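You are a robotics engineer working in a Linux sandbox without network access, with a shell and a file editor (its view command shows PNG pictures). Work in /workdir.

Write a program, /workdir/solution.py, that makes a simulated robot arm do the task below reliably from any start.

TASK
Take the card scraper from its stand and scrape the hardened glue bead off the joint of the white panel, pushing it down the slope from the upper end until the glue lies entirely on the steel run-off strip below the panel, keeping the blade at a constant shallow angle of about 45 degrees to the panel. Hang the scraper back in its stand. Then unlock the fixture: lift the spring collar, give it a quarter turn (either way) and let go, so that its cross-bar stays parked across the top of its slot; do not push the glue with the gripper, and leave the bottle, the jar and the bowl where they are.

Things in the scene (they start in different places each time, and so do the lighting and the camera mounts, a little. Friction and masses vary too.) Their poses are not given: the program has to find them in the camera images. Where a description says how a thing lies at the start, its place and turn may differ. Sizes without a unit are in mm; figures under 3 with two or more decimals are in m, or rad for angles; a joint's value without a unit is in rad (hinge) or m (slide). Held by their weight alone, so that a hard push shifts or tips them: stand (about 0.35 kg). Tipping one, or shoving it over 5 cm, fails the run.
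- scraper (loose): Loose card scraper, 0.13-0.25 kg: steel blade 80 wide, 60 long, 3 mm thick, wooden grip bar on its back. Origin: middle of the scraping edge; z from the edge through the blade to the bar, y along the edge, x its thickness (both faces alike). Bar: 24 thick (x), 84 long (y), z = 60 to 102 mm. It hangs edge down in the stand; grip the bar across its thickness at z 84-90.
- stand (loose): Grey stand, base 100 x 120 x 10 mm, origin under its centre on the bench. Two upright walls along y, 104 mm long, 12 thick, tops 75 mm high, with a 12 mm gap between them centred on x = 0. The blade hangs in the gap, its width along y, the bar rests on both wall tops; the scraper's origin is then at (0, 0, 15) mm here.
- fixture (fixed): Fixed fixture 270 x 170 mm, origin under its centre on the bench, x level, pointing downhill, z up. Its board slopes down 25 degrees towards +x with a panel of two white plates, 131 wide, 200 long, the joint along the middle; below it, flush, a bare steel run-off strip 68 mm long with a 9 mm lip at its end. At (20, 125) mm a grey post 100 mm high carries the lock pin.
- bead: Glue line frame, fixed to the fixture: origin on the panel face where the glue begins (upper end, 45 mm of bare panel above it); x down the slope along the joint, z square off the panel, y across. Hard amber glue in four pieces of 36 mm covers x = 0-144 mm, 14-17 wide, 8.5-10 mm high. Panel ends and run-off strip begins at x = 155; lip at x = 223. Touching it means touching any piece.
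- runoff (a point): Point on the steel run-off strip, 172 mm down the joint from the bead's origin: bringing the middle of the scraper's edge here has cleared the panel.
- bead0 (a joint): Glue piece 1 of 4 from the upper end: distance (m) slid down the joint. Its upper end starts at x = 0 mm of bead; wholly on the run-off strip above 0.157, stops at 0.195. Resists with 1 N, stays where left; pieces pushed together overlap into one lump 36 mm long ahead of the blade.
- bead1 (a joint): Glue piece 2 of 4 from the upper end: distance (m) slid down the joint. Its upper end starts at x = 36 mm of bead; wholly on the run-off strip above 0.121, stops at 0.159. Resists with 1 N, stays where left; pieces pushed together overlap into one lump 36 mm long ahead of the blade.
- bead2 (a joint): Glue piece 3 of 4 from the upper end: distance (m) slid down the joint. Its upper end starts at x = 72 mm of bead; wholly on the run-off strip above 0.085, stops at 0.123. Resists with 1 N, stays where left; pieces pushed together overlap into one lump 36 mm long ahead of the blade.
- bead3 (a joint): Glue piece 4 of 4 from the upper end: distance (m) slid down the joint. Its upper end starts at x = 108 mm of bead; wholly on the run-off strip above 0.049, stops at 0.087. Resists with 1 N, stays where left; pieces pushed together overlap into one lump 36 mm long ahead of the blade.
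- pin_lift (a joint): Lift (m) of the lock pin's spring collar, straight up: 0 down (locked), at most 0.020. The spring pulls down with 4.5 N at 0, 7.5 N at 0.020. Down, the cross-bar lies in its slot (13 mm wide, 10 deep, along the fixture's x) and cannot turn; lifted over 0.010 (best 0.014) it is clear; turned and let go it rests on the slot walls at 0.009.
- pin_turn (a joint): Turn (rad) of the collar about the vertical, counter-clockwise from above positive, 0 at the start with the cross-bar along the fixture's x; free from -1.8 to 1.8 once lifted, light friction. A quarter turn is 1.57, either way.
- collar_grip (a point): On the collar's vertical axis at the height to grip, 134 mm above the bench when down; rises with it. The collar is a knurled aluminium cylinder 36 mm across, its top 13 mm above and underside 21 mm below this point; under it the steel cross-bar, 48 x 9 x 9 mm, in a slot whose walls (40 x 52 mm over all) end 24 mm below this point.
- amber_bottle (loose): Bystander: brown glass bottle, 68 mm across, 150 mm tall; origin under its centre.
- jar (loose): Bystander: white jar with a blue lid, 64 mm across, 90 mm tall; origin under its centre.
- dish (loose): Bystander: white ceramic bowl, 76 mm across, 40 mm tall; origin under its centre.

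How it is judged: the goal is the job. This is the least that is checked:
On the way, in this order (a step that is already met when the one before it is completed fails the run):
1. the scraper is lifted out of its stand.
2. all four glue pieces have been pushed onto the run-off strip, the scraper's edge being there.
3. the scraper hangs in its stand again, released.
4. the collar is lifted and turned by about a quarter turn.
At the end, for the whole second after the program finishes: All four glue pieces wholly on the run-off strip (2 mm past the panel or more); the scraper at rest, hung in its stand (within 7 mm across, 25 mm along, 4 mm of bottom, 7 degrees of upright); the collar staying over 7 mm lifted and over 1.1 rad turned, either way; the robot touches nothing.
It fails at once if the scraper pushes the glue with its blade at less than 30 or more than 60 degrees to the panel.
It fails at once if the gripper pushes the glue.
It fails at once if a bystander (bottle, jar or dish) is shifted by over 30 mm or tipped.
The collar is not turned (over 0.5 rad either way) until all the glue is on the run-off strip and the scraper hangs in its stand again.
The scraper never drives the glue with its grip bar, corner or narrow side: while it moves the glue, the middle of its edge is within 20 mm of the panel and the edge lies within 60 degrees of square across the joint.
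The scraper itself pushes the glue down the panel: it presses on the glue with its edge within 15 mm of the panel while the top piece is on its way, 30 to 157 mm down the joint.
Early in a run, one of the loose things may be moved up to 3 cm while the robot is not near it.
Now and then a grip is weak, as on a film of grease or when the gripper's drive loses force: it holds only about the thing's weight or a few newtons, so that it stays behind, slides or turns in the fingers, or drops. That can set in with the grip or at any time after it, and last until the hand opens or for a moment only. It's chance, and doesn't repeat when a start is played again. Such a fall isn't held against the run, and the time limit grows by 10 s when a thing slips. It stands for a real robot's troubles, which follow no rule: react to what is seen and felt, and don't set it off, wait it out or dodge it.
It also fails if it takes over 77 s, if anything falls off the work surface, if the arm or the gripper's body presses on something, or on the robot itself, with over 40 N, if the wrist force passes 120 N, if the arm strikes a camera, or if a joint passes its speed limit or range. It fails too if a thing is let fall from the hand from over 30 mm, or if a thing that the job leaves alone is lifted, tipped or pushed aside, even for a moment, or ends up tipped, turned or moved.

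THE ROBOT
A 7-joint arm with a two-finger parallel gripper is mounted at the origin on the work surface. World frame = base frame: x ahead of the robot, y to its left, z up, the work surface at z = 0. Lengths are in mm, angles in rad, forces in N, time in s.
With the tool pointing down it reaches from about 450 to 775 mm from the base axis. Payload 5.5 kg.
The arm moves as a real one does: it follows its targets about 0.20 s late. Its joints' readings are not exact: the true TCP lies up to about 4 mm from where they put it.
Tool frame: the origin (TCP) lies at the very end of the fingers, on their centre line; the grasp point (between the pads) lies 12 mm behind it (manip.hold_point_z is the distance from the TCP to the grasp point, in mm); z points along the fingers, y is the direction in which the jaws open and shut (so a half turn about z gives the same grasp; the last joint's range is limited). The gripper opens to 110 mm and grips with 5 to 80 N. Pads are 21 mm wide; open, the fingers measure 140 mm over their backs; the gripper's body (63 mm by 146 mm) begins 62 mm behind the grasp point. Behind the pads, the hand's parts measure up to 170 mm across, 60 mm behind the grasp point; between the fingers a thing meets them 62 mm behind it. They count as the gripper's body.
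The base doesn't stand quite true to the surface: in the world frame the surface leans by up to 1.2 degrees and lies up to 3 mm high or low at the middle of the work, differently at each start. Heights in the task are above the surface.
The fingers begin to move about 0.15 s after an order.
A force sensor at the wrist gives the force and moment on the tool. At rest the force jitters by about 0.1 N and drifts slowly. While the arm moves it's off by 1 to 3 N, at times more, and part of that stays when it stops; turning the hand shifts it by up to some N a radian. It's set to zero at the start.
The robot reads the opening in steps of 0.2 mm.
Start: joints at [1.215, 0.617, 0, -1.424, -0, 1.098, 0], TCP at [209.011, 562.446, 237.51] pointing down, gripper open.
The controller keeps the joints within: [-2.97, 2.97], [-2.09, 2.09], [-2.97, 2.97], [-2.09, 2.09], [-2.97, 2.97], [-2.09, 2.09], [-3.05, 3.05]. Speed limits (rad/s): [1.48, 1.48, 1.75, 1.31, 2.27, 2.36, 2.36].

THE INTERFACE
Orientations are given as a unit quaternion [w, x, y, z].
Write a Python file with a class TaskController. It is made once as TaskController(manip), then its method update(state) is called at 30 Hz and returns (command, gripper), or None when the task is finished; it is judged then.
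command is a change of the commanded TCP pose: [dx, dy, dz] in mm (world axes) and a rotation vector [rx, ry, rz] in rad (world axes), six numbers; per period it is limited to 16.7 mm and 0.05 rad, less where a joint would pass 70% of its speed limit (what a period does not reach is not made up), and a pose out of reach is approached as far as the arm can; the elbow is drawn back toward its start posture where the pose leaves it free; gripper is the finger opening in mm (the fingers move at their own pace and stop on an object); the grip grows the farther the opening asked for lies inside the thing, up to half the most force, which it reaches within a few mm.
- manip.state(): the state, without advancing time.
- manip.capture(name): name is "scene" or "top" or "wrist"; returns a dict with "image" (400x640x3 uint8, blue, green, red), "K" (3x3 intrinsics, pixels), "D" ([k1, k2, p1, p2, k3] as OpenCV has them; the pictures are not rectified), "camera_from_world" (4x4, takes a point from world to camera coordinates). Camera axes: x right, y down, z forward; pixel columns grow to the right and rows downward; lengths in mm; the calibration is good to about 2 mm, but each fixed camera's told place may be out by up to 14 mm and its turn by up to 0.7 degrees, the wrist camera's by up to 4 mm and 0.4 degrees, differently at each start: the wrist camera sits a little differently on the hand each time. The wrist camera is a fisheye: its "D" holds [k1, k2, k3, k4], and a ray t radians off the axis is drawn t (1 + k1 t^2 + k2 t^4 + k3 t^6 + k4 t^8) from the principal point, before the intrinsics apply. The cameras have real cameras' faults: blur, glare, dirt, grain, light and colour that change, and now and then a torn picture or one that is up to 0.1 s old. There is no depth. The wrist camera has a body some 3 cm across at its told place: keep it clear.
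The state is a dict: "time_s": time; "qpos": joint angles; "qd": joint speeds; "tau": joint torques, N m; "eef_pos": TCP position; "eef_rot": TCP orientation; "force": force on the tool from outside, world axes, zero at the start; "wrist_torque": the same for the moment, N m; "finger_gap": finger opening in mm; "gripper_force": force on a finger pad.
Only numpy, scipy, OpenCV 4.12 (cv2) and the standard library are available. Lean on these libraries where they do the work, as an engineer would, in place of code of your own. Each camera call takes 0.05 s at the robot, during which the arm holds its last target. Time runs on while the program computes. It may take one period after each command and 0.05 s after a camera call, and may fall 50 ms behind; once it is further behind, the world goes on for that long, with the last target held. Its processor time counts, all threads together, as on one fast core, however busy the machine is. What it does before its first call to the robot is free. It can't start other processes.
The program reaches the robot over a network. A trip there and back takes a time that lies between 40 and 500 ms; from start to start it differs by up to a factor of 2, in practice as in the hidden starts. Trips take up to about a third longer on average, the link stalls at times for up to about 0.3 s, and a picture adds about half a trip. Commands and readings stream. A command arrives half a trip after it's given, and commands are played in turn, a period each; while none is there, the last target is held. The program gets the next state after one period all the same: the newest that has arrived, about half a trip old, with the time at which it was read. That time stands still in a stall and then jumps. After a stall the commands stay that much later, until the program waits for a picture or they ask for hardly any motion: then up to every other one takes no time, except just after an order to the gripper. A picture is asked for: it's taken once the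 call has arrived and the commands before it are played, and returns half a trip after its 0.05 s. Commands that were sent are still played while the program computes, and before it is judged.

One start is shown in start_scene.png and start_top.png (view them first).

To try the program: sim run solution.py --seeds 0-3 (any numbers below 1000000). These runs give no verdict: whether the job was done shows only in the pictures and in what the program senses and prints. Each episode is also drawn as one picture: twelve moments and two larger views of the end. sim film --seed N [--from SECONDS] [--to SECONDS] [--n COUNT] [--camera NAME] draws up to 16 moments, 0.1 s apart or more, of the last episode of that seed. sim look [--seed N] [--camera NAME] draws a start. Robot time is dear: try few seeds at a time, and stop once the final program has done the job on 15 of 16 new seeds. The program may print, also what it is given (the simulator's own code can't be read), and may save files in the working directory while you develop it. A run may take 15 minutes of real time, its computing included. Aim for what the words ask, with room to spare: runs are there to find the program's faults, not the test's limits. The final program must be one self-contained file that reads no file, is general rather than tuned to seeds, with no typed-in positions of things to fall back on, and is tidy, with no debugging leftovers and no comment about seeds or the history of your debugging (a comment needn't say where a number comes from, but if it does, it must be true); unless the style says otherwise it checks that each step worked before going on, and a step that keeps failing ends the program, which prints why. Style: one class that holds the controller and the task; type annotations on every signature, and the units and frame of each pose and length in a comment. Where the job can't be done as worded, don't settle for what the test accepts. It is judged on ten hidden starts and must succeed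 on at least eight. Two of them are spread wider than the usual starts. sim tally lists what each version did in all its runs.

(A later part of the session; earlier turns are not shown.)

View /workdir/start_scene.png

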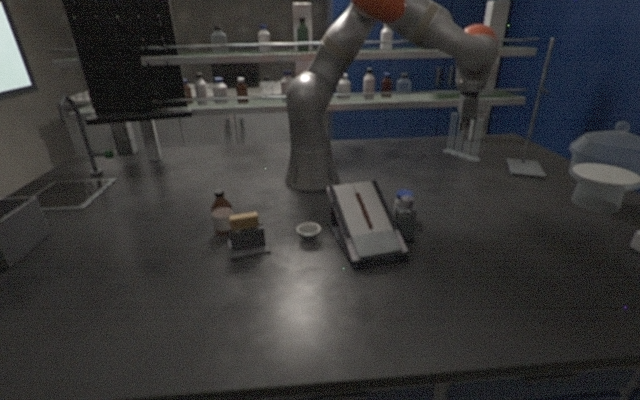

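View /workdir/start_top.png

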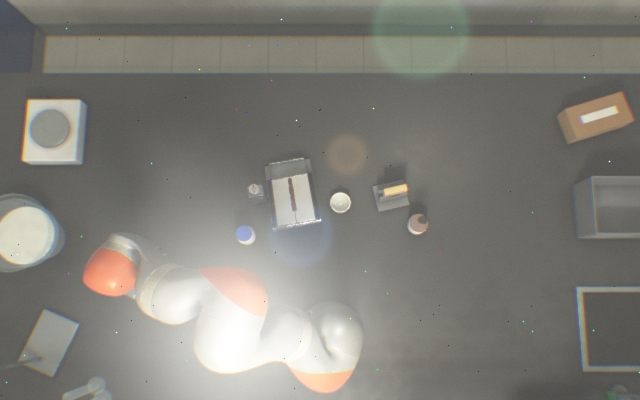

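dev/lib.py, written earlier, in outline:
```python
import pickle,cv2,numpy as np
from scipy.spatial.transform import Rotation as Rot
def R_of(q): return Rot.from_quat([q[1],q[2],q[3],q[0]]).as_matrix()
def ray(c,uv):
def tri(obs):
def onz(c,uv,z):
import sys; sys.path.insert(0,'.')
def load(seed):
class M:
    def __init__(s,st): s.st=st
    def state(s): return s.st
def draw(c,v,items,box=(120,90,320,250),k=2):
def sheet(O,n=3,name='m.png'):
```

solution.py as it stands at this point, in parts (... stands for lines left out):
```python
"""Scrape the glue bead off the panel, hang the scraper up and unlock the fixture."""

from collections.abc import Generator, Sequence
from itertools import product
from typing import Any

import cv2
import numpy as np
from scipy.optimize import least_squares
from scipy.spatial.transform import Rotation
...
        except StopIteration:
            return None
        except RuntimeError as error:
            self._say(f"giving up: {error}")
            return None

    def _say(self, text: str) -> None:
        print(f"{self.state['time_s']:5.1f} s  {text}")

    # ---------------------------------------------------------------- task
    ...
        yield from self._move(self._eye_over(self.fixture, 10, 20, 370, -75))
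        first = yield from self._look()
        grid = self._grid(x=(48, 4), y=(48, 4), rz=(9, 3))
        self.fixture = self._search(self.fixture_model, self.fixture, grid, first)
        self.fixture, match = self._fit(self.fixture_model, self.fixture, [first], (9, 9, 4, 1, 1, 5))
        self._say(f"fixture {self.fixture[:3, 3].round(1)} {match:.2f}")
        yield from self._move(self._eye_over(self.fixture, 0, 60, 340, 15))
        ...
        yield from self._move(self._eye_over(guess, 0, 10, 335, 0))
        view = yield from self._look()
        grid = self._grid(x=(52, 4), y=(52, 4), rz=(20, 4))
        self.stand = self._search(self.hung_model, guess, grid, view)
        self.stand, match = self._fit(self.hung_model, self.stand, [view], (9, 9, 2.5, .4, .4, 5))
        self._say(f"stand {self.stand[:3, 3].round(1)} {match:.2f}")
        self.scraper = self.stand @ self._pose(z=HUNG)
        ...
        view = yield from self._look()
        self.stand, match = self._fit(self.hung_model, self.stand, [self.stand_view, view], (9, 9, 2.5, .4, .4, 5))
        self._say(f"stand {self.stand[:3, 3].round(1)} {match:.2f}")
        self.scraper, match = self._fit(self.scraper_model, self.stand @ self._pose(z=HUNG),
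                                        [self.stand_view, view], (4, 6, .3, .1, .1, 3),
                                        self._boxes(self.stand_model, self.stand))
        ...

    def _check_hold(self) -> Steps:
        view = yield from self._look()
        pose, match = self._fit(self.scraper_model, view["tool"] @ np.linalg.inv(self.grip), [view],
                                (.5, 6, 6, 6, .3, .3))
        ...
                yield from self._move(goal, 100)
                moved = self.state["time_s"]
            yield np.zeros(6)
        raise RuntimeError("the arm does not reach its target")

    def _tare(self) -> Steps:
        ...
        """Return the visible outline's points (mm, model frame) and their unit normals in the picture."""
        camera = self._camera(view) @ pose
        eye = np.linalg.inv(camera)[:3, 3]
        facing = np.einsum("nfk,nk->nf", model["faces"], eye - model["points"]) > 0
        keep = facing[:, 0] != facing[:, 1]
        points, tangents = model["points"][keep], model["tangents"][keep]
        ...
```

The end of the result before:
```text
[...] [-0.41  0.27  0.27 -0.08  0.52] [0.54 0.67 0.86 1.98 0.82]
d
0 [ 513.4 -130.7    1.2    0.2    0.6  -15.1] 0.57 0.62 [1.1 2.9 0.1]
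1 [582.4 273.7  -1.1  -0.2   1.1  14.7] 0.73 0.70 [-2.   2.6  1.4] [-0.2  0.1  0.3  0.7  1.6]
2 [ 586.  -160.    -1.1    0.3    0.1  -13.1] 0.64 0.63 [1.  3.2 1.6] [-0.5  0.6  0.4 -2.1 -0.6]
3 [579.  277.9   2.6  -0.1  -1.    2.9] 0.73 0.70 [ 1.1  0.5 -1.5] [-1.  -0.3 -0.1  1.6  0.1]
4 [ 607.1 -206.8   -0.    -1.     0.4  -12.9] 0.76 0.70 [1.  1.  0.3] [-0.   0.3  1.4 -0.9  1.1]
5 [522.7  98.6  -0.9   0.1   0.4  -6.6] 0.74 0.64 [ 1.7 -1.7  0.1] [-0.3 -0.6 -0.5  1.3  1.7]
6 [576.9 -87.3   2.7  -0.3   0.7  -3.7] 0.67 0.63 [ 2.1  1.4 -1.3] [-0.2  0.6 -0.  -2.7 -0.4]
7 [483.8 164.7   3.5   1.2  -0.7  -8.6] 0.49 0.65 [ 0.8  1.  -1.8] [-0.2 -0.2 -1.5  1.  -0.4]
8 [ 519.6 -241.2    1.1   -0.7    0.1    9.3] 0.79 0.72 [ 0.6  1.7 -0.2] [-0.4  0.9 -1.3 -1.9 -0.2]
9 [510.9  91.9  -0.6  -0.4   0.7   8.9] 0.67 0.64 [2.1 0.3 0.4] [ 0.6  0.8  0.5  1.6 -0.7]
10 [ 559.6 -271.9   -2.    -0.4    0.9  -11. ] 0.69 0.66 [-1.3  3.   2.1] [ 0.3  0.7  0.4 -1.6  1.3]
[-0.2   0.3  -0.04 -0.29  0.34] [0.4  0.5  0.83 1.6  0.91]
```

```bash
cd /workdir; cp solution.py dev/v1_solution.py; cat > solution.py <<'E'
"""Scrape the glue bead off the panel, hang the scraper up and unlock the fixture.

The top camera finds the fixture and the stand roughly. The wrist camera fixes their poses by
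fitting outline models to the edges in its pictures. Contacts are made by feel.

Lengths are in mm, forces in N and times in s. Angles are in degrees unless marked rad. The
frames are those of the task: world, tool, fixture, bead, stand and scraper.
"""

from collections.abc import Generator, Sequence
from itertools import product
from typing import Any

import cv2
import numpy as np
from scipy.ndimage import gaussian_filter1d
from scipy.optimize import least_squares
from scipy.spatial.transform import Rotation

Array = np.ndarray
Pose = np.ndarray  # 4 x 4, mm; in the world frame unless its comment names another
Box = tuple[Pose, Array]  # pose of its centre and its half sizes, mm
Model = dict[str, Any]  # outline points and solid boxes of a thing, mm in its own frame
View = dict[str, Any]  # a pinhole picture with the camera's and the tool's pose
Steps = Generator[Array, None, Any]  # yields one command a period

RATE = 30.0  # Hz
TRIES = 4  # of any one step

# The arm.
SHOULDER = np.array([0.0, 0.0, 360.0])  # mm, world
UPPER_ARM, FOREARM, WRIST_TO_TCP = 420.0, 400.0, 284.0  # mm
MIN_REACH = 419.0  # mm from shoulder to wrist; the elbow meets its limit at 412
SPEED = 330.0  # mm/s
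TURN_SPEED, ELBOW_SPEED = 1.15, 0.7  # rad/s
RAMP = 0.35  # s to gather or lose speed
CLEAR_HEIGHT = 180.0  # mm, world z: above everything on the bench
EYE = (18.0, 67.0, 137.0)  # mm, the wrist camera's usual place from the TCP, in an upright hand's frame
FOCAL, WRIST_SIZE, WRIST_CENTRE = 200.0, (560, 440), (280.0, 260.0)  # px, straightened wrist picture

# The fixture.
BEAD_ORIGIN = (-80.7, 0.0, 129.5)  # mm, fixture frame; measured in wrist pictures
SLOPE = 25.0
COLLAR = (20.0, 125.0, 134.0)  # mm, fixture frame: grip point of the collar when down
COLLAR_TOP, COLLAR_PARKED, COLLAR_CLEAR = 13.0, 9.0, 14.0  # mm above that point
QUARTER_TURN = -90.0

# The stroke; places are x in the bead frame.
BLADE_ANGLE = 45.0
RUN_UP = 20.0  # mm of bare panel between touching down and the glue
SQUARE_AT = 130.0  # mm: from here on the edge lies square across the joint
STROKE_END = 176.0  # mm
GLUE_CLEAR = 161.0  # mm: glue that begins beyond this is well on the run-off strip
STROKE_SPEED = 40.0  # mm/s
PRESS = 3.0  # N, square to the panel

# The scraper and its stand.
BAR_THICKNESS = 24.0  # mm
BAR_GRIP = 86.0  # mm, z in the scraper frame
HUNG, WALL_TOP = 15.0, 75.0  # mm, z in the stand frame: edge of the hung scraper, top of the walls
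MAX_TILT = 26.0  # of the hand on the bar, about the direction of the jaws
OPEN, SQUEEZE = 58.0, 10.0  # mm, finger openings asked for

# How far a guess may be out: x, y, z (mm) and rx, ry, rz, in the thing's own frame.
ON_BENCH = (9.0, 9.0, 2.5, 0.4, 0.4, 5.0)
IN_STAND = (4.0, 6.0, 0.3, 0.1, 0.1, 3.0)
IN_HAND = (0.5, 6.0, 6.0, 6.0, 0.3, 0.3)
MOUNT_ERROR = (2.3, 2.3, 2.3, 0.23, 0.23, 0.23)
SEEN = 0.45  # share of an outline that must lie on edges in the picture


class TaskController:
    """Runs the task as a generator that yields one command each control period."""

    def __init__(self, manip: Any) -> None:
        cv2.setNumThreads(1)
        self.manip = manip
        # Tool in an upright hand's frame: origin at the grasp point, z up, jaws along x, camera at +y.
        self.hand = self._pose(rx=180, rz=-90) @ self._pose(z=manip.hold_point_z)
        self.bead = self._pose(*BEAD_ORIGIN, ry=SLOPE)  # in the fixture frame
        self._build_models()
        self.wrist_maps: tuple[Array, Array] | None = None
        self.mount = np.eye(4)  # true wrist camera frame from the told one
        self.fixture = np.eye(4)
        self.stand = np.eye(4)
        self.planned_grip = np.eye(4)  # tool in the scraper frame, as gripped
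        self.grip = np.eye(4)  # the same after any slip
        self.bar_in_hand = np.eye(4)  # bar in the tool frame, as it looked when gripped
        self.skew = 0.0  # of the scraper's edge from square, at the top of the stroke
        self.glue_colour = 0.0  # how much redder the glue looks than its surroundings
        self.glue_top = 0.0  # mm, x in the bead frame where the glue begins
        self.slipped = False
        self.state = manip.state()
        self.target = self._tool()  # commanded tool pose
        self.opening = 110.0  # mm, commanded
        self.steps = self._task()

    def update(self, state: dict[str, Any]) -> tuple[Array, float] | None:
        self.state = state
        try:
            return next(self.steps), self.opening
        except StopIteration:
            return None
        except RuntimeError as error:
            self._say(f"giving up: {error}")
            return None

    def _say(self, text: str) -> None:
        print(f"{self.state['time_s']:5.1f} s  {text}")

    # ------------------------------------------------------------------ the task

    def _task(self) -> Steps:
        stands = yield from self._locate_fixture()
        self._plan_lean()
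        yield from self._locate_stand(stands)
        for _ in range(TRIES):
            if (yield from self._take_scraper()):
                yield from self._scrape()
            yield from self._hang_scraper()
            if self.glue_top > GLUE_CLEAR:
                yield from self._unlock()
                return
        raise RuntimeError("the glue is still on the panel")

    def _locate_fixture(self) -> Steps:
        """Find the fixture and return likely poses of the stand.

        Two wrist views a quarter turn apart also show how the camera sits on the hand.
        """
        home = self.target
        for _ in range(TRIES):
            self.mount = np.eye(4)
            guess, stands = self._survey()
            yield from self._travel(self._eye_over(guess, 10, 20, 370, -75), CLEAR_HEIGHT)
            first = yield from self._look()
            pose = self._search(self.fixture_model, guess, self._grid(x=(48, 4), y=(48, 4), rz=(9, 3)), first)
            pose, _ = self._fit(self.fixture_model, pose, [first], (9, 9, 4, 1, 1, 5))
            yield from self._move(self._eye_over(pose, 0, 60, 340, 15))
            second = yield from self._look()
            level = self._pose(*pose[:2, 3], rz=self._vector(pose)[5])
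            self.fixture, match = self._fit(self.fixture_model, pose, [first, second], (9, 9, 3, 0.7, 0.7, 5),
                                            prior=level, calibrate=True)
            places, redness = self._glue_profile(second)
            self.glue_colour = float(np.median(redness[(places > 5) & (places < 140)]))
            if match > SEEN and self.glue_colour > 0.01:
                self._say(f"fixture at {self.fixture[:2, 3].round()}, match {match:.2f}")
                shift = self._pose(*(self.fixture - guess)[:2, 3])  # the top camera's error
                return [shift @ stand for stand in stands]
            self._say(f"no clear view of the fixture, match {match:.2f}")
            yield from self._travel(home, CLEAR_HEIGHT)
            yield from self._settle()
        raise RuntimeError("cannot find the fixture")

    def _plan_lean(self) -> None:
        """Choose the least sideways lean of the hand that brings the whole stroke within reach.

        Straight behind the blade the wrist would come nearer to the shoulder than the elbow
        allows. Tilting the hand on the bar and skewing the edge on the panel both swing the
        wrist out, and neither changes the blade's angle to the panel.
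        """
        for lean, side in product(range(0, 76, 2), (-1, 1)):
            tilt = min(lean / 2, MAX_TILT)
            self.skew = side * (lean - tilt)
            self.grip = self.planned_grip = self._pose(z=BAR_GRIP, rx=-side * tilt) @ self.hand
            if all(self._reach(self._scraping(x, 0)) > MIN_REACH + 5 for x in np.linspace(-RUN_UP, STROKE_END, 8)):
                self._say(f"hand tilted by {side * tilt:.0f}, edge skewed by {self.skew:.0f} degrees")
                return
        raise RuntimeError("the panel is too near the robot to scrape it at 45 degrees")

    def _locate_stand(self, guesses: Sequence[Pose]) -> Steps:
        grid = self._grid(x=(52, 4), y=(52, 4), rz=(24, 4))
        for guess, (y, z) in product(guesses, ((10, 335), (-25, 350))):
            x_on_bench, y_on_bench, *_, yaw = self._vector(np.linalg.inv(self.fixture) @ guess)
            pose = self.fixture @ self._pose(x_on_bench, y_on_bench, rz=yaw)
            yield from self._travel(self._eye_over(pose, 0, y, z, 0), CLEAR_HEIGHT)
            view = yield from self._look()
            self.stand, match = self._refind(self.hung_model, pose, grid, view, ON_BENCH)
            if match > SEEN:
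                self._say(f"stand at {self.stand[:2, 3].round()}, match {match:.2f}")
                self.stand_view = view
                return
        raise RuntimeError("cannot find the scraper in its stand")

    def _take_scraper(self) -> Steps:
        """Grip the scraper and lift it most of the way out; return whether it came with the hand."""
        self.opening, self.grip, self.slipped = OPEN, self.planned_grip, False
        for _ in range(TRIES):
            yield from self._move(self._hanging(HUNG + 60))
            view = yield from self._look()
            moved = self._check_stand(view)
            views = [view] if moved else [self.stand_view, view]
            self.stand, _ = self._fit(self.hung_model, self.stand, views, ON_BENCH)
            self.stand_view = view
            scraper, match = self._hung_scraper(view)
            if match > SEEN and not moved:
                break
        else:
            raise RuntimeError("cannot see the scraper well enough to grip it")
        yield from self._move(scraper @ self.grip, 130)
        yield from self._settle()
        yield from self._set_fingers(SQUEEZE)
        if self._holding():
            view = yield from self._look()
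            self.bar_in_hand = np.linalg.inv(self.grip) @ self._pose(z=BAR_GRIP)
            self.bar_in_hand = self._bar_in_hand(view)
            yield from self._move(self._pose(z=45) @ self.target, 120)
            if self._check_grip((yield from self._look())):
                return True
        self._say("the scraper did not come with the hand")
        return False

    def _scrape(self) -> Steps:
        """Make strokes until the glue is on the strip or the grip needs renewing."""
        for _ in range(2):
            start = max(self.glue_top, 0) - RUN_UP
            yield from self._travel(self._scraping(start, 14), CLEAR_HEIGHT + BAR_GRIP)
            if not self._check_grip((yield from self._look())):
                return
            yield from self._stroke(start)
            yield from self._move(self._pose(z=30) @ self.target, 120)
            yield from self._travel(self._eye_over(self.fixture, 30, -45, 405, 0), CLEAR_HEIGHT + 40)
            view = yield from self._look()
            places, redness = self._glue_profile(view)
            glue = places[redness > 0.35 * self.glue_colour]
            if len(glue):
                self.glue_top = float(glue[0])
            self._say(f"the glue begins at {self.glue_top:.0f} mm")
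            if not self._check_grip(view) or self.glue_top > GLUE_CLEAR:
                return

    def _stroke(self, start: float) -> Steps:
        """Touch the panel at start (mm, x in the bead frame) and push down it with a light press."""
        normal = (self.fixture @ self.bead)[:3, 2]
        bias = yield from self._force()
        yield from self._move(self._scraping(start, 7), 30)
        if not (yield from self._feel(self._scraping(start, -7), 6, bias, normal, 2.0)):
            self._say("the blade does not meet the panel")
            self.slipped = True
            return
        level = height = normal @ (self.target - self._scraping(start, 0))[:3, 3]  # mm, z in the bead frame
        yield from self._wait(0.4)
        for x in np.arange(start, STROKE_END, STROKE_SPEED / RATE):
            force = self.state["force"] - bias
            if not self._firm() or np.linalg.norm(force) > 30:
                self._say("stroke broken off: the grip gives way or the blade is caught")
                yield self._command(self._tool())
                return
            rise = np.clip(0.25 * (force @ normal - PRESS), -1.5, 4)  # mm/s
            height = np.clip(height + rise / RATE, level - 5, level + 4)
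            yield self._command(self._scraping(x, height))
        yield from self._wait(0.4)
        yield from self._move(self._scraping(STROKE_END - 8, height + 3), 60)

    def _hang_scraper(self) -> Steps:
        """Put the scraper back, let go and see that it hangs."""
        if self._holding():
            if not self._in_stand():
                yield from self._enter_stand()
            up = self.stand[:3, 2]
            bias = yield from self._force()
            legs = ((HUNG + 14, 50), (HUNG - 12, 7)) if self.slipped else ((HUNG + 6, 60), (HUNG + 1.5, 9), (HUNG - 5, 2.5))
            for height, speed in legs:
                if not self._holding() or (yield from self._feel(self._hanging(height), speed, bias, up, 3.5)):
                    break
            yield from self._wait(0.3)
        yield from self._set_fingers(OPEN)
        self.grip = self.planned_grip
        if self._in_stand():
            yield from self._move(self._hanging(HUNG + 75), 200)
        else:
            yield from self._travel(self._hanging(HUNG + 75), CLEAR_HEIGHT)
        for _ in range(2):
            self.stand_view = yield from self._look()
            self._check_stand(self.stand_view)
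            scraper, match = self._hung_scraper(self.stand_view)
            offset = self._vector(np.linalg.inv(self.stand) @ scraper)[:2]
            if match > SEEN:
                self._say(f"the scraper hangs {offset.round(1)} mm off centre, match {match:.2f}")
                return
            yield from self._move(self._eye_over(self.stand, 0, 10, 335, 0))
        raise RuntimeError("the scraper has fallen and does not hang in its stand")

    def _enter_stand(self) -> Steps:
        """Carry the scraper to the stand and feel its edge into the gap."""
        yield from self._travel(self._hanging(WALL_TOP + 30), CLEAR_HEIGHT + BAR_GRIP)
        for aside in (0, 4, -8, 4):  # mm, steps along the stand's x
            view = yield from self._look()
            self._check_grip(view)
            if not self._holding():
                return
            self._check_stand(view)
            self.stand = self.stand @ self._pose(x=aside)
            bias = yield from self._force()
            margin = 14 if self.slipped else 6  # mm, doubt about the edge's height
            yield from self._move(self._hanging(WALL_TOP + margin), 70)
            if not (yield from self._feel(self._hanging(WALL_TOP - margin - 3), 14, bias, self.stand[:3, 2], 4.0)):
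                return
            self._say("the blade met a wall of the stand")
            yield from self._move(self._hanging(WALL_TOP + 30), 70)
        raise RuntimeError("cannot get the blade into the stand")

    def _unlock(self) -> Steps:
        self.opening = OPEN
        lock, turn = self.fixture, 0.0
        for attempt in range(TRIES + 1):
            above = self._eye_over(lock @ self._pose(*COLLAR), 0, 22, 185, turn if attempt == 0 else QUARTER_TURN)
            yield from self._travel(above, CLEAR_HEIGHT)
            view = yield from self._look()
            if attempt == 0:
                pose, match = self._fit(self.lock_model, lock, [view], (3, 3, 1, 0.05, 0.05, 0.05))
                lock = pose if match > SEEN else lock
            else:
                turn = self._collar_turn(view, lock)
                self._say(f"the collar is turned by {turn:.0f} degrees")
                if abs(turn - QUARTER_TURN) < 15:
                    return
            if attempt < TRIES:
                yield from self._turn_collar(lock @ self._pose(*COLLAR), turn)
        raise RuntimeError("the collar does not stay turned")

    def _turn_collar(self, collar: Pose, turn: float) -> Steps:
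        """Lift the collar, now at this turn, and park it a quarter turn round; collar is its grip point when down."""
        def hand_at(lift: float, yaw: float) -> Pose:
            return collar @ self._pose(z=lift, rz=yaw) @ self.hand

        rest = COLLAR_PARKED if abs(turn) > 10 else 0.0  # mm of lift
        yield from self._move(hand_at(rest + 38, turn))
        yield from self._settle()
        yield from self._move(hand_at(rest, turn), 120)
        yield from self._settle()
        bias = yield from self._force()
        yield from self._set_fingers(SQUEEZE)
        yield from self._move(hand_at(COLLAR_CLEAR, turn), 30)
        yield from self._wait(0.4)
        pull = bias[2] - (yield from self._force())[2]
        if pull > 5.5:
            yield from self._move(hand_at(COLLAR_CLEAR, QUARTER_TURN))
            yield from self._wait(0.3)
            yield from self._feel(hand_at(COLLAR_PARKED + 1.5, QUARTER_TURN), 7, bias, collar[:3, 2], 0.0)
            yield from self._wait(0.3)
        else:
            self._say(f"the collar did not lift: it pulls with only {pull:.1f} N")
        yield from self._set_fingers(OPEN)
        yield from self._move(self._pose(z=38) @ self.target, 200)

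    # ------------------------------------------------------------------ poses of the tool

    def _scraping(self, x: float, height: float) -> Pose:
        """Tool pose with the scraper's edge at x, height above the panel (mm, bead frame)."""
        skew = np.interp(x, (0, SQUARE_AT), (self.skew, 0))
        return self.fixture @ self.bead @ self._pose(x, 0, height + 1, ry=BLADE_ANGLE - 90, rz=-skew) @ self.grip

    def _hanging(self, height: float) -> Pose:
        """Tool pose with the scraper upright over the gap, its edge at height (mm, stand frame)."""
        return self.stand @ self._pose(z=height) @ self.grip

    def _eye_over(self, frame: Pose, x: float, y: float, z: float, yaw: float) -> Pose:
        """Upright tool pose with the wrist camera at x, y, z (mm) of the given frame."""
        pose = frame @ self._pose(x, y, z, rz=yaw) @ self._pose(*np.negative(EYE))
        pose[:3, :3] = pose[:3, :3] @ self.hand[:3, :3]
        return pose

    # ------------------------------------------------------------------ checks

    def _holding(self) -> bool:
        return self.opening == SQUEEZE and self.state["finger_gap"] > BAR_THICKNESS - 6

    def _firm(self) -> bool:
        return abs(self.state["finger_gap"] - BAR_THICKNESS) < 1.5 and self.state["gripper_force"] > 15

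    def _in_stand(self) -> bool:
        """Whether the hand is at the stand, low enough for the blade to be in the gap."""
        x, y, z = (np.linalg.inv(self.stand) @ self.target @ np.linalg.inv(self.grip))[:3, 3]  # mm, stand frame
        return abs(x) < 10 and abs(y) < 50 and z < WALL_TOP

    def _check_grip(self, view: View) -> bool:
        """Return whether the scraper is held as it was gripped; if it has slipped, note where to."""
        if not self._holding():
            self._say("the scraper has left the hand")
            return False
        slip = np.linalg.inv(self.bar_in_hand) @ self._bar_in_hand(view)  # in the bar's frame
        _, y, z, rx, _, _ = self._vector(slip)
        if abs(y) > 4 or abs(z) > 7 or abs(rx) > 7:
            self._say(f"the scraper has slipped: {y:.0f} mm along, {z:.0f} mm up, {rx:.0f} degrees")
            self.slipped = True
            self.grip = self._pose(z=BAR_GRIP) @ np.linalg.inv(self._pose(0, y, z, rx) ) @ self._pose(z=-BAR_GRIP) @ self.planned_grip
        return self._firm() and not self.slipped

    def _bar_in_hand(self, view: View) -> Pose:
        """Pose of the held bar in the tool frame, found by its colour alone."""
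        colours = {**view, "image": 900 * view["image"] / (view["image"].sum(axis=2, keepdims=True) + 90)}
        grid = self._grid(y=(24, 2), z=(24, 4), rx=(36, 6))
        pose, _ = self._refind(self.bar_model, view["tool"] @ self.bar_in_hand, grid, colours, IN_HAND)
        return np.linalg.inv(view["tool"]) @ pose

    def _check_stand(self, view: View) -> bool:
        """Follow the stand if it has been moved, and return whether it has."""
        scraper = view["tool"] @ np.linalg.inv(self.grip) if self._holding() else self.stand @ self._pose(z=HUNG)
        pose, match = self._refind(self.stand_model, self.stand, self._grid(x=(36, 3), y=(36, 3), rz=(12, 4)),
                                   view, (9, 9, 0.5, 0.1, 0.1, 5), self._boxes(self.scraper_model, scraper))
        shift = np.linalg.norm((pose - self.stand)[:2, 3])
        if match < SEEN or shift < 3:
            return False
        self._say(f"the stand has moved by {shift:.0f} mm")
        self.stand = pose
        return True

    def _hung_scraper(self, view: View) -> tuple[Pose, float]:
        return self._refind(self.scraper_model, self.stand @ self._pose(z=HUNG), self._grid(x=(3, 3), y=(27, 3)),
                            view, IN_STAND, self._boxes(self.stand_model, self.stand))

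    def _glue_profile(self, view: View) -> tuple[Array, Array]:
        """Places along the joint (mm, bead frame) and how much redder than its sides it is there."""
        image = self._rectify(view, self.fixture @ self.bead @ self._pose(105, 0, 4), (112, 24), 1)
        middle, sides = image[20:29].mean(axis=0), np.r_[image[:7], image[-7:]].mean(axis=0)
        middle, sides = ((band[:, 2] - band[:, 1]) / (band.sum(axis=1) + 60) for band in (middle, sides))
        return np.arange(-7, 218), gaussian_filter1d(middle - sides, 2)

    def _collar_turn(self, view: View, lock: Pose) -> float:
        """The collar's turn, read from the dark line across its top, which runs along the cross-bar."""
        top = self._rectify(view, lock @ self._pose(*COLLAR) @ self._pose(z=COLLAR_TOP + COLLAR_PARKED), (20, 20), 0.5)
        lines = []
        for centre in product(range(34, 47, 2), repeat=2):
            ring = cv2.warpPolar(top.mean(axis=2), (40, 180), centre, 40, cv2.INTER_LINEAR)[:, 17:28].mean(axis=1)
            dark = gaussian_filter1d(ring, 4, order=2, mode="wrap")
            lines.append(np.minimum(dark[:90], dark[90:]))
        angle = 2.0 * np.max(lines, axis=0).argmax()
        return (angle + 135) % 180 - 135

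    # ------------------------------------------------------------------ motion

    def _tool(self) -> Pose:
        pose = self._pose(*self.state["eef_pos"])
        pose[:3, :3] = Rotation.from_quat(np.roll(self.state["eef_rot"], -1)).as_matrix()
        return pose

    @staticmethod
    def _wrist(tool: Pose) -> Array:
        """The wrist's place from the shoulder: mm, world axes."""
        return tool[:3, 3] - WRIST_TO_TCP * tool[:3, 2] - SHOULDER

    def _reach(self, tool: Pose) -> float:
        return float(np.linalg.norm(self._wrist(tool)))

    def _reachable(self, tool: Pose) -> Pose:
        """The tool pose, moved outwards if the elbow could not fold far enough for it."""
        wrist = self._wrist(tool)
        least = np.sqrt(max(MIN_REACH ** 2 - wrist[2] ** 2, 0))
        return self._pose(*wrist[:2] * max(least / np.hypot(*wrist[:2]) - 1, 0)) @ tool

    @staticmethod
    def _change(start: Pose, goal: Pose) -> Array:
        """Shift (mm) and rotation vector (rad) from start to goal, world axes."""
        return np.r_[(goal - start)[:3, 3], Rotation.from_matrix(goal[:3, :3] @ start[:3, :3].T).as_rotvec()]

    def _between(self, start: Pose, change: Array, share: float) -> Pose:
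        pose = self._pose(*start[:3, 3] + share * change[:3])
        pose[:3, :3] = Rotation.from_rotvec(share * change[3:]).as_matrix() @ start[:3, :3]
        return self._reachable(pose)

    def _command(self, tool: Pose) -> Array:
        change, self.target = self._change(self.target, tool), tool
        return change

    def _wait(self, seconds: float) -> Steps:
        for _ in range(round(seconds * RATE)):
            yield np.zeros(6)

    def _move(self, goal: Pose, speed: float = SPEED) -> Steps:
        """Move the target straight to goal at up to speed (mm/s)."""
        start = self.target
        change = self._change(start, self._reachable(goal))
        reach = np.array([self._reach(self._between(start, change, share)) for share in np.linspace(0, 1, 7)])
        elbow = np.arccos(np.clip((reach ** 2 - UPPER_ARM ** 2 - FOREARM ** 2) / (2 * UPPER_ARM * FOREARM), -1, 1))
        seconds = max(np.linalg.norm(change[:3]) / speed, np.linalg.norm(change[3:]) / TURN_SPEED,
                      6 * np.abs(np.diff(elbow)).max() / ELBOW_SPEED)
        count = int((seconds + RAMP) * RATE)
        pace = np.minimum(np.arange(1, count + 1), np.arange(count, 0, -1)).clip(max=RAMP * RATE)
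        for share in np.cumsum(pace) / pace.sum():
            yield self._command(self._between(start, change, share))

    def _travel(self, goal: Pose, height: float) -> Steps:
        """Go up, across with the TCP at or above height (mm, world z), and down to goal."""
        if self.target[2, 3] < height:
            yield from self._move(self._pose(z=height - self.target[2, 3]) @ self.target)
        if goal[2, 3] < height:
            yield from self._move(self._pose(z=height - goal[2, 3]) @ goal)
        yield from self._move(goal)

    def _settle(self) -> Steps:
        """Wait until the arm is at its target, making up any motion that its speed limits cut short."""
        goal, moved, last = self.target, self.state["time_s"], np.zeros(6)
        for _ in range(int(5 * RATE)):
            error = self._change(self._tool(), goal) * (1, 1, 1, 170, 170, 170)  # mm; turns count at a 170 mm lever
            if np.linalg.norm(error) < 0.7:
                return
            if np.linalg.norm(error - last) > 0.3:
                moved, last = self.state["time_s"], error
            elif self.state["time_s"] - moved > 0.7:
                self.target = self._tool()
                yield from self._move(goal, 100)
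                moved = self.state["time_s"]
            yield np.zeros(6)
        raise RuntimeError("the arm does not reach its target")

    def _force(self) -> Steps:
        """Return the force on the tool (N, world axes), averaged over a short stop."""
        forces = []
        for _ in range(4):
            yield np.zeros(6)
            forces.append(self.state["force"])
        return np.mean(forces, axis=0)

    def _feel(self, goal: Pose, speed: float, bias: Array, direction: Array, limit: float) -> Steps:
        """Creep to goal (mm/s); stop and return True if the force along direction passes bias by limit (N)."""
        start = self.target
        change = self._change(start, goal)
        for share in np.linspace(0, 1, int(np.linalg.norm(change[:3]) / speed * RATE) + 2)[1:]:
            if (self.state["force"] - bias) @ direction > limit:
                yield self._command(self._tool())
                return True
            yield self._command(self._between(start, change, share))
        return False

    def _set_fingers(self, opening: float) -> Steps:
        """Ask for an opening (mm) and wait until the fingers have reached it or press on something."""
        self.opening = opening
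        yield from self._wait(0.4)
        for _ in range(int(RATE)):
            if abs(self.state["finger_gap"] - opening) < 2 or opening == SQUEEZE and self.state["gripper_force"] > 30:
                break
            yield np.zeros(6)
        yield from self._wait(0.1)

    # ------------------------------------------------------------------ pictures

    def _look(self) -> Steps:
        yield from self._settle()
        return self._capture("wrist")

    def _capture(self, name: str) -> View:
        shot = self.manip.capture(name)
        self.state = self.manip.state()
        return self._view(name, shot)

    def _view(self, name: str, shot: dict[str, Any]) -> View:
        """Take the lens's distortion out of a picture."""
        matrix, lens = np.asarray(shot["K"], float), np.asarray(shot["D"], float)
        if name == "wrist":
            pinhole = np.array([[FOCAL, 0, WRIST_CENTRE[0]], [0, FOCAL, WRIST_CENTRE[1]], [0, 0, 1]])
            if self.wrist_maps is None:
                self.wrist_maps = cv2.fisheye.initUndistortRectifyMap(matrix, lens, np.eye(3), pinhole, WRIST_SIZE,
                                                                      cv2.CV_32FC1)
            image, matrix = cv2.remap(shot["image"], *self.wrist_maps, cv2.INTER_CUBIC), pinhole
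        else:
            image = cv2.undistort(cv2.medianBlur(shot["image"], 3), matrix, lens)
        return {"name": name, "image": cv2.GaussianBlur(image.astype(np.float32), (0, 0), 0.6), "K": matrix,
                "told": np.asarray(shot["camera_from_world"], float), "tool": self._tool(),
                "gap": self.state["finger_gap"]}

    def _camera(self, view: View) -> Pose:
        """Camera frame from world frame."""
        return self.mount @ view["told"] if view["name"] == "wrist" else view["told"]

    @staticmethod
    def _project(view: View, camera: Pose, points: Array) -> Array:
        """Pixels of points (mm); camera, or each of a stack, takes them to the camera frame."""
        matrix = view["K"] @ camera[..., :3, :]
        pixels = points @ np.swapaxes(matrix[..., :3], -1, -2) + matrix[..., None, :, 3]
        return pixels[..., :2] / np.maximum(pixels[..., 2:], 1.0)

    def _rectify(self, view: View, plane: Pose, half: tuple[float, float], step: float) -> Array:
        """The plane's z = 0 within +-half (mm), step mm a pixel: columns along its x, rows along its y."""
        grid = np.array([[step, 0, -half[0]], [0, step, -half[1]], [0, 0, 0], [0, 0, 1]])
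        warp = view["K"] @ (self._camera(view) @ plane)[:3] @ grid
        size = (int(2 * half[0] / step) + 1, int(2 * half[1] / step) + 1)
        return cv2.warpPerspective(view["image"], warp, size, flags=cv2.INTER_LINEAR | cv2.WARP_INVERSE_MAP,
                                   borderMode=cv2.BORDER_REPLICATE)

    # ------------------------------------------------------------------ rough finding, top camera

    def _survey(self) -> tuple[Pose, list[Pose]]:
        """Return the likeliest pose of the fixture and a few of the stand, best first."""
        view = self._capture("top")
        x, y = np.meshgrid(np.arange(-140, 141, 4), np.arange(-92, 93, 4))  # mm, fixture frame
        glue = (abs(x + 16) < 66) & (abs(y) < 8)
        panel = (abs(y) < 66) * ((abs(x + 32) < 92) * ~glue + 0.3 * (abs(x - 92) < 32))
        fixtures = self._find(view, 100, panel, [(0.5, 0.5, 0)])
        if not fixtures:
            raise RuntimeError("the top camera does not show the fixture")
        x, y = np.meshgrid(np.arange(-36, 37, 4), np.arange(-64, 65, 4))  # mm, stand frame
        stands: list[Pose] = []
        for pose in self._find(view, 112, (abs(x) < 14) & (abs(y) < 42), [(-1, 0.5, 0.5), (0, 0.3, 0.7)]):
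            on_fixture = np.all(np.abs((np.linalg.inv(fixtures[0]) @ pose)[:2, 3]) < (150, 100))
            if not on_fixture and all(np.linalg.norm((pose - other)[:2, 3]) > 70 for other in stands):
                stands.append(pose)
        return fixtures[0], stands[:3]

    def _find(self, view: View, height: float, template: Array, colours: Sequence[Sequence[float]]) -> list[Pose]:
        """Poses within the arm's reach, best first, at which a template (4 mm a pixel) shows at height (mm).

        Each of colours mixes blue, green and red into a picture to be compared with it.
        """
        template = cv2.GaussianBlur(template.astype(np.float32), (0, 0), 0.8)
        found = []
        for yaw in range(-60, 61, 6):
            plane = self._pose(580, 0, height, rz=yaw)  # middle of the arm's reach
            image = self._rectify(view, plane, (560, 560), 4)
            score = np.mean([cv2.matchTemplate(image @ np.float32(colour), template, cv2.TM_CCOEFF_NORMED)
                             for colour in colours], axis=0)
            for peak in np.argwhere((score == cv2.dilate(score, np.ones((15, 15)))) & (score > 0.4)):
                y, x = 4 * (peak - (np.array(score.shape) - 1) / 2)
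                pose = plane @ self._pose(x, y, -height)
                if pose[0, 3] > 350 and np.hypot(*pose[:2, 3]) < 820:
                    found.append((score[tuple(peak)], pose))
        return [pose for _, pose in sorted(found, key=lambda item: -item[0])]

    # ------------------------------------------------------------------ outline fitting, wrist camera

    def _refind(self, model: Model, pose: Pose, grid: list[Array], view: View, spread: Sequence[float],
                others: Sequence[Box] = ()) -> tuple[Pose, float]:
        """Fit a model near pose, or elsewhere on the grid if it matches clearly better there."""
        near = self._fit(model, pose, [view], spread, others)
        far = self._fit(model, self._search(model, pose, grid, view, others), [view], spread, others)
        return far if far[1] > near[1] + 0.1 else near

    def _outline(self, model: Model, pose: Pose, view: View, others: Sequence[Box] = ()) -> tuple[Array, Array]:
        """The outline's visible points (mm, model frame) and their unit normals in the picture."""
        camera = self._camera(view) @ pose
        eye = np.linalg.inv(camera)[:3, 3]
        facing = np.einsum("nfk,nk->nf", model["faces"], eye - model["points"]) > 0
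        points, tangents, faces, radii = (model[key][facing[:, 0] != facing[:, 1]]
                                          for key in ("points", "tangents", "faces", "radii"))
        outward = np.cross(tangents, eye - points)
        outward *= np.sign(np.einsum("nk,nfk->n", outward, faces))[:, None]
        points = points + radii[:, None] * outward / (np.linalg.norm(outward, axis=1, keepdims=True) + 1e-9)
        pixels = self._project(view, camera, points)
        along = self._project(view, camera, points + tangents) - pixels
        length = np.linalg.norm(along, axis=1)
        keep = (length > 0.12) & np.all((pixels > 12) & (pixels < np.subtract(view["image"].shape[1::-1], 12)), axis=1)
        finger = view["gap"] / 2 + 9  # mm, y in the tool frame
        hand = [self._box((-32, 32), (-78, 78), (-125, -87), frame=view["tool"]),
                *(self._box((-12, 12), (y - 9, y + 9), (-75, 2), frame=view["tool"]) for y in (-finger, finger))]
        for frame, half in [*self._boxes(model, pose), *others, *hand]:
            local = np.linalg.inv(frame) @ pose
            origin = local[:3, :3] @ eye + local[:3, 3]
            rays = (points - eye) @ local[:3, :3].T + 1e-9
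            slabs = np.sort([(0.2 - half - origin) / rays, (half - 0.2 - origin) / rays], axis=0)
            enter, leave = slabs[0].max(axis=1), slabs[1].min(axis=1)
            keep &= ~((enter < leave) & (enter < 1) & (leave > 0))
        return points[keep], (along[keep] / length[keep, None]) @ np.array([[0, 1], [-1, 0]])

    def _grid(self, **spans: tuple[float, float]) -> list[Array]:
        """Offsets to try in a thing's own frame, a stack of shifts for each turn; a span is (largest, step)."""
        values = {axis: np.arange(-most, most + step / 2, step) for axis, (most, step) in spans.items()}
        shifts = np.array(list(product(*(values.get(axis, [0]) for axis in ("x", "y", "z")))))
        stacks = []
        for turn in product(*(values.get(axis, [0]) for axis in ("rx", "ry", "rz"))):
            stack = np.tile(self._pose(0, 0, 0, *turn), (len(shifts), 1, 1))
            stack[:, :3, 3] = shifts
            stacks.append(stack)
        return stacks

    def _search(self, model: Model, pose: Pose, grid: list[Array], view: View, others: Sequence[Box] = ()) -> Pose:
        """The pose on the grid whose outline runs best along the picture's edges."""
        dx, dy = (cv2.Sobel(view["image"], -1, *order, scale=1 / 8) for order in ((1, 0), (0, 1)))
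        total = np.ones(3, np.float32)
        field = np.dstack([(dx * dx - dy * dy) @ total, 2 * (dx * dy) @ total])  # edge directions, angles doubled
        field = cv2.GaussianBlur(field / (np.hypot(field[..., :1], field[..., 1:]) + 100), (0, 0), 1.5)
        best, best_score = pose, -np.inf
        for stack in grid:
            points, normals = (part[::2] for part in self._outline(model, pose @ stack[len(stack) // 2], view, others))
            if len(points) < 8:
                continue
            pixels = self._project(view, self._camera(view) @ pose @ stack, points).astype(np.float32)
            wanted = np.c_[normals[:, 0] ** 2 - normals[:, 1] ** 2, 2 * normals.prod(axis=1)] / len(points)
            scores = np.einsum("hnk,nk->h", cv2.remap(field, pixels, None, cv2.INTER_LINEAR), wanted)
            if scores.max() > best_score:
                best, best_score = pose @ stack[scores.argmax()], scores.max()
        return best

    @staticmethod
    def _edges(view: View, pixels: Array, normals: Array, span: float) -> tuple[Array, Array, Array]:
        """For each pixel, the edge within span (px) along its normal: place, strength and brighter side."""
        offsets = np.arange(-span - 1, span + 1.1, 0.25)
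        line = pixels[:, None] + normals[:, None] * offsets[:, None]
        side = normals[:, None, ::-1] * (1, -1)
        profile = np.mean([cv2.remap(view["image"], np.float32(line + k * side), None, cv2.INTER_LINEAR)
                           for k in (-1, 0, 1)], axis=0)
        slope = profile[:, 6:] - profile[:, :-6]
        strength = np.linalg.norm(slope, axis=2)
        peaks = (strength[:, 1:-1] >= np.maximum(strength[:, :-2], strength[:, 2:])) * strength[:, 1:-1]
        best = (np.sqrt(peaks) * np.exp(-0.7 * (offsets[4:-4] / span) ** 2)).argmax(axis=1)
        rows = np.arange(len(best))
        return line[rows, best + 4], peaks[rows, best], np.sign(slope[rows, best + 1].sum(axis=1))

    def _fit(self, model: Model, pose: Pose, views: Sequence[View], spread: Sequence[float],
             others: Sequence[Box] = (), prior: Pose | None = None, calibrate: bool = False) -> tuple[Pose, float]:
        """Refine pose on the views' edges; return it and the share of the outline that matches.

        The unknowns, each in units of its spread, are how far bright areas bleed (px), the pose
        from prior and, to calibrate, the camera's mount. Boxes in others may hide the model.
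        """
        prior = pose if prior is None else prior
        scale = np.r_[0.3, spread, MOUNT_ERROR if calibrate else ()]
        x = np.r_[0, self._vector(np.linalg.inv(prior) @ pose), np.zeros(len(scale) - 7)] / scale

        def unpack(x: Array) -> tuple[float, Pose, Pose]:
            values = x * scale
            return values[0], prior @ self._pose(*values[1:7]), self._pose(*values[7:])

        def misses(x: Array) -> Array:
            bleed, placed, mount = unpack(x)
            return np.concatenate([
                ((self._project(view, mount @ self._camera(view) @ placed, points) - pixels) * normals).sum(axis=1)
                - bleed * brighter for view, points, normals, pixels, _, brighter in matches])

        def residuals(shifted: Array) -> Array:
            miss = 3 * misses(shifted - 1) / span
            return np.r_[weights * np.sign(miss) * np.sqrt(np.log1p(miss ** 2)), shifted - 1]

        for span in (8, 5, 3, 2, 1.5) if calibrate else (5, 3, 2, 1.5):  # px
            _, pose, mount = unpack(x)
            matches = []
            for view in views:
                points, normals = self._outline(model, pose, view, others)
                if len(points) < 8:
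                    return pose, 0.0
                pixels = self._project(view, mount @ self._camera(view) @ pose, points)
                matches.append((view, points, normals, *self._edges(view, pixels, normals, span)))
            strength = np.concatenate([match[4] for match in matches])
            weights = span / 2 * np.clip((strength - 8) / 30, 0, 1)
            x = least_squares(residuals, x + 1, max_nfev=4).x - 1  # shifted, as its first step is only |x0| long
        share = float(np.mean((np.abs(misses(x)) < 0.8) & (strength > 12)))
        _, pose, mount = unpack(x)
        self.mount = mount @ self.mount
        return pose, share

    # ------------------------------------------------------------------ shapes

    @staticmethod
    def _pose(x: float = 0, y: float = 0, z: float = 0, rx: float = 0, ry: float = 0, rz: float = 0) -> Pose:
        """Turn about x, y and z in that order (degrees), then shift (mm)."""
        pose = np.eye(4)
        if rx or ry or rz:
            pose[:3, :3] = Rotation.from_euler("xyz", (rx, ry, rz), degrees=True).as_matrix()
        pose[:3, 3] = x, y, z
        return pose

    @staticmethod
    def _vector(pose: Pose) -> Array:
        """The inverse of _pose."""
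        return np.r_[pose[:3, 3], Rotation.from_matrix(pose[:3, :3]).as_euler("xyz", degrees=True)]

    def _box(self, *limits: tuple[float, float], frame: Pose | None = None) -> Box:
        """A box from its limits along x, y and z (mm) of frame."""
        centre = self._pose(*np.mean(limits, axis=1))
        return centre if frame is None else frame @ centre, np.ptp(limits, axis=1) / 2

    @staticmethod
    def _boxes(model: Model, pose: Pose) -> list[Box]:
        return [(pose @ frame, half) for frame, half in model["boxes"]]

    @staticmethod
    def _model(boxes: Sequence[Box], lines: Sequence[Array] = (), screens: Sequence[Box] = (),
               rounding: float = 0.0) -> Model:
        """Sample the boxes' edges and add the lines; screens only hide. The first box may be rounded (mm)."""
        radii = [rounding] + [0.0] * (len(boxes) - 1)
        cores = [(frame, half - radius) for (frame, half), radius in zip(boxes, radii)]
        rows = []
        for ((frame, half), radius), axis, a, b in product(zip(cores, radii), range(3), (-1, 1), (-1, 1)):
            i, j = (axis + 1) % 3, (axis + 2) % 3
            along, faces = frame[:3, axis], (a * frame[:3, i], b * frame[:3, j])
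            middle = frame[:3, 3] + faces[0] * half[i] + faces[1] * half[j]
            if half[axis] > 4:
                rows += [(middle + shift * along, along, faces, radius)
                         for shift in np.linspace(1 - half[axis], half[axis] - 1, int(half[axis] / 2) + 1)]
        for line in lines:
            rows += [(start, (end - start) / np.linalg.norm(end - start), ((0, 0, 1), (0, 0, -1)), 0.0)
                     for start, end in zip(line, line[1:])]
        columns = (np.array(column, float) for column in zip(*rows))
        return {**dict(zip(("points", "tangents", "faces", "radii"), columns)), "boxes": [*cores, *screens]}

    def _build_models(self) -> None:
        """Outline models, mm in each thing's frame; sizes the task leaves out were measured in wrist pictures."""
        def scraper(z: float) -> list[Box]:
            return [self._box((-12, 12), (-42, 42), (z + 60, z + 102)), self._box((-1.5, 1.5), (-40, 40), (z, z + 60))]

        stand = [self._box((-50, 50), (-60, 60), (0, 10)),
                 *(self._box((x - 6, x + 6), (-52, 52), (10, WALL_TOP)) for x in (-12, 12))]
        self.stand_model = self._model(stand)
        self.scraper_model = self._model(scraper(0), rounding=3.5)
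        self.hung_model = self._model(scraper(HUNG) + stand, rounding=3.5)
        self.bar_model = self._model(scraper(-BAR_GRIP)[:1], rounding=3.5)  # origin at the grip point

        post = self._pose(*COLLAR[:2])
        angles = np.linspace(0, 2 * np.pi, 61)  # rad
        rim = np.c_[18 * np.cos(angles), 18 * np.sin(angles), np.full(61, COLLAR_TOP)] + COLLAR
        slot = [self._box((-20, 20), (-26, 26), (100, 110), frame=post)]
        screens = [self._box((-18, 18), (-18, 18), (110, 146), frame=post),
                   self._box((-23, 23), (-26, 26), (0, 100), frame=post)]
        self.lock_model = self._model(slot, [rim], screens)

        # Bead frame: the ends of panel and board, then the sides of panel, rail and board.
        ends = [((x, -y, z), (x, y, z)) for x, y, z in ((-45, 62, 0), (155, 62, 0), (-51.5, 80, -6))]
        sides = [((top, side * y, z), (bottom, side * y, z)) for side in (-1, 1)
                 for top, bottom, y, z in ((-43, 153, 65.5, 0), (-43, 153, 70, 4), (-48, 226, 85, -6))]
        corners = [((230, side * 70, -6), (230, side * 83, -6)) for side in (-1, 1)]
        lines = [np.linspace(a, b, int(np.linalg.norm(np.subtract(a, b)) / 4)) @ self.bead[:3, :3].T + BEAD_ORIGIN
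                 for a, b in ends + sides + corners]
        self.fixture_model = self._model(slot, [rim, *lines], screens)
E
cat > dev/t4.py <<'E'
from lib import *
import solution,time
for seed in range(0,11):
    L=load(seed); c=solution.TaskController(M([r for r in L if r[0]=='st'][0][1])); V=views(c,L)
    F=[r for r in L if r[0]=='fit']; ff=[r for r in F if r[1]=='fixture_model']; c.mount=ff[1][7]; c.fixture=ff[1][6][0]
    sc=[r for r in F if r[1]=='scraper_model']; c.stand=[r for r in F if r[1]=='hung_model'][1][6][0]
    c.bar_in_hand=np.linalg.inv(V[5]['tool'])@sc[0][6][0]@c._pose(z=86); b0=c.bar_in_hand; t=time.time()
    c.bar_in_hand=c._bar_in_hand(V[5]); t=time.time()-t
    print(seed,f'{t:.2f}',c._vector(np.linalg.inv(b0)@c.bar_in_hand)[1:4].round(1),'|',*[c._vector(np.linalg.inv(c.bar_in_hand)@c._bar_in_hand(V[i]))[1:4].round(1) for i in (6,7,8,9) if i in V])
    p,r=c._glue_profile(V[2]); g=np.median(r[(p>5)&(p<140)]); print('   glue',g.round(3),p[r>.35*g][[0,-1]],end=' ')
    if seed:
        print('turn',c._collar_turn(V[11],c.fixture),c._collar_turn(V[12],c.fixture),end=' ')
        for i in (4,10): p,m=c._hung_scraper(V[i]); print(c._vector(np.linalg.inv(c.stand)@p)[:2].round(1),round(m,2),end=' ')
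        c._say=print
        c.opening=58; print(c._check_stand(V[4]),c._check_stand(V[10]),end=' ')
    print()
E
python3 dev/t4.py
```

```text
0 0.24 [ 0.1  0.  -0.2] | [ 0.8  0.9 -0.4] [ 0.6 -1.9 -0.7] [ 1.1 -2.1  2.2]
   glue 0.046 [  0 145] 
1 0.20 [0.6 0.5 1.7] | [ 0.6  1.1 -0.2] [ 0.3  1.2 -0.3] [0.  0.7 0.8] [0.7 1.2 0.1]
   glue 0.064 [ -1 145] turn 0.0 -88.0 [0.3 0.3] 0.72 [0.3 0.6] 0.76 False False 
2 0.24 [-0.3  1.1  1.4] | [-0.1 -0.   0.1] [-0.  -1.6  0.8] [-0.4 -1.5  0.1] [-0.   0.5  0.1]
   glue 0.08 [  0 145] turn 0.0 -90.0 [-0.3 -0.3] 0.97 [-0.4 -0.3] 0.88 False False 
3 0.19 [ 0.2 -0.7 -0.2] | [0.4 1.4 0.3] [-0.4  1.   0.5] [-0.2  1.   0.6] [ 0.7  2.  -0.7]
   glue 0.087 [ -1 145] turn 0.0 -90.0 [-0.4 -0.3] 0.78 [ 0.4 -0. ] 0.78 False False 
4 0.23 [-0.1 -0.4  2.4] | [0.2 0.1 0.4] [-1.  -1.1 -0.3] [-0.3 -0.1  0.1] [ 0.5  0.5 -0.4]
   glue 0.102 [  0 145] turn 0.0 -90.0 [-0.3  0.6] 0.82 [-0.6  0.4] 0.75 False False 
5 0.18 [0.3 0.7 2. ] | [ 0.5  0.3 -0.4] [-0.6 -0.7 -1.3] [-0.3 -0.8 -0.3] [ 0.1 -0.4 -0.6]
   glue 0.075 [ -1 145] turn 0.0 -90.0 [-0.2  0.5] 0.8 [-0.2  0.3] 0.7 False False 
6 0.19 [0.6 0.7 1.7] | [ 0.3 -1.1 -0.7] [ 0.2 -0.8 -1. ] [-0.1 -0.5  0.5] [-0.   0.8 -0.4]
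   glue 0.037 [  0 147] turn 2.0 -92.0 [-0.1 -5.6] 0.62 [-0.7  0.2] 0.68 False False 
7 0.26 [ 2.4  3.8 -2.3] | [ 0.1 -0.4 -0.8] [-0.9 -1.2  0.1] [-0.6 -0.9 -0.5] [ 0.4  0.2 -1.4]
   glue 0.027 [ -2 142] turn 0.0 -90.0 [-0.  -0.2] 0.88 [-0.3 -0. ] 0.8 False False 
8 0.17 [ 0.5  1.1 -1.5] | [-0.  -0.4  0.7] [-0.3 -1.2  3.3] [-0.2 -2.   0.6] [ 0.  -0.9 -0.3]
   glue 0.069 [  0 145] turn 0.0 -90.0 [-0.3 -0.4] 0.6 [-1.1 -0.5] 0.61 False False 
9 0.18 [0.1 0.  0.6] | [ 0.3  0.1 -0.2] [ 0.5 -0.2  0.4] [ 0.  -0.   0.2] [ 0.4  0.4 -0. ]
   glue 0.084 [ -1 145] turn 0.0 -88.0 [0.  0.4] 0.73 [-0.2  0.1] 0.64 False False 
10 0.21 [0.2 1.2 2.1] | [ 0.6  0.9 -0.1] [-0.   0.8 -0.3] [-0.3 -0.2  0.9] [ 0.5  0.5 -0.4]
   glue 0.091 [  0 145] turn 0.0 -88.0 [-0.9  1.2] 0.56 [-0.5  0.7] 0.71 False False
```

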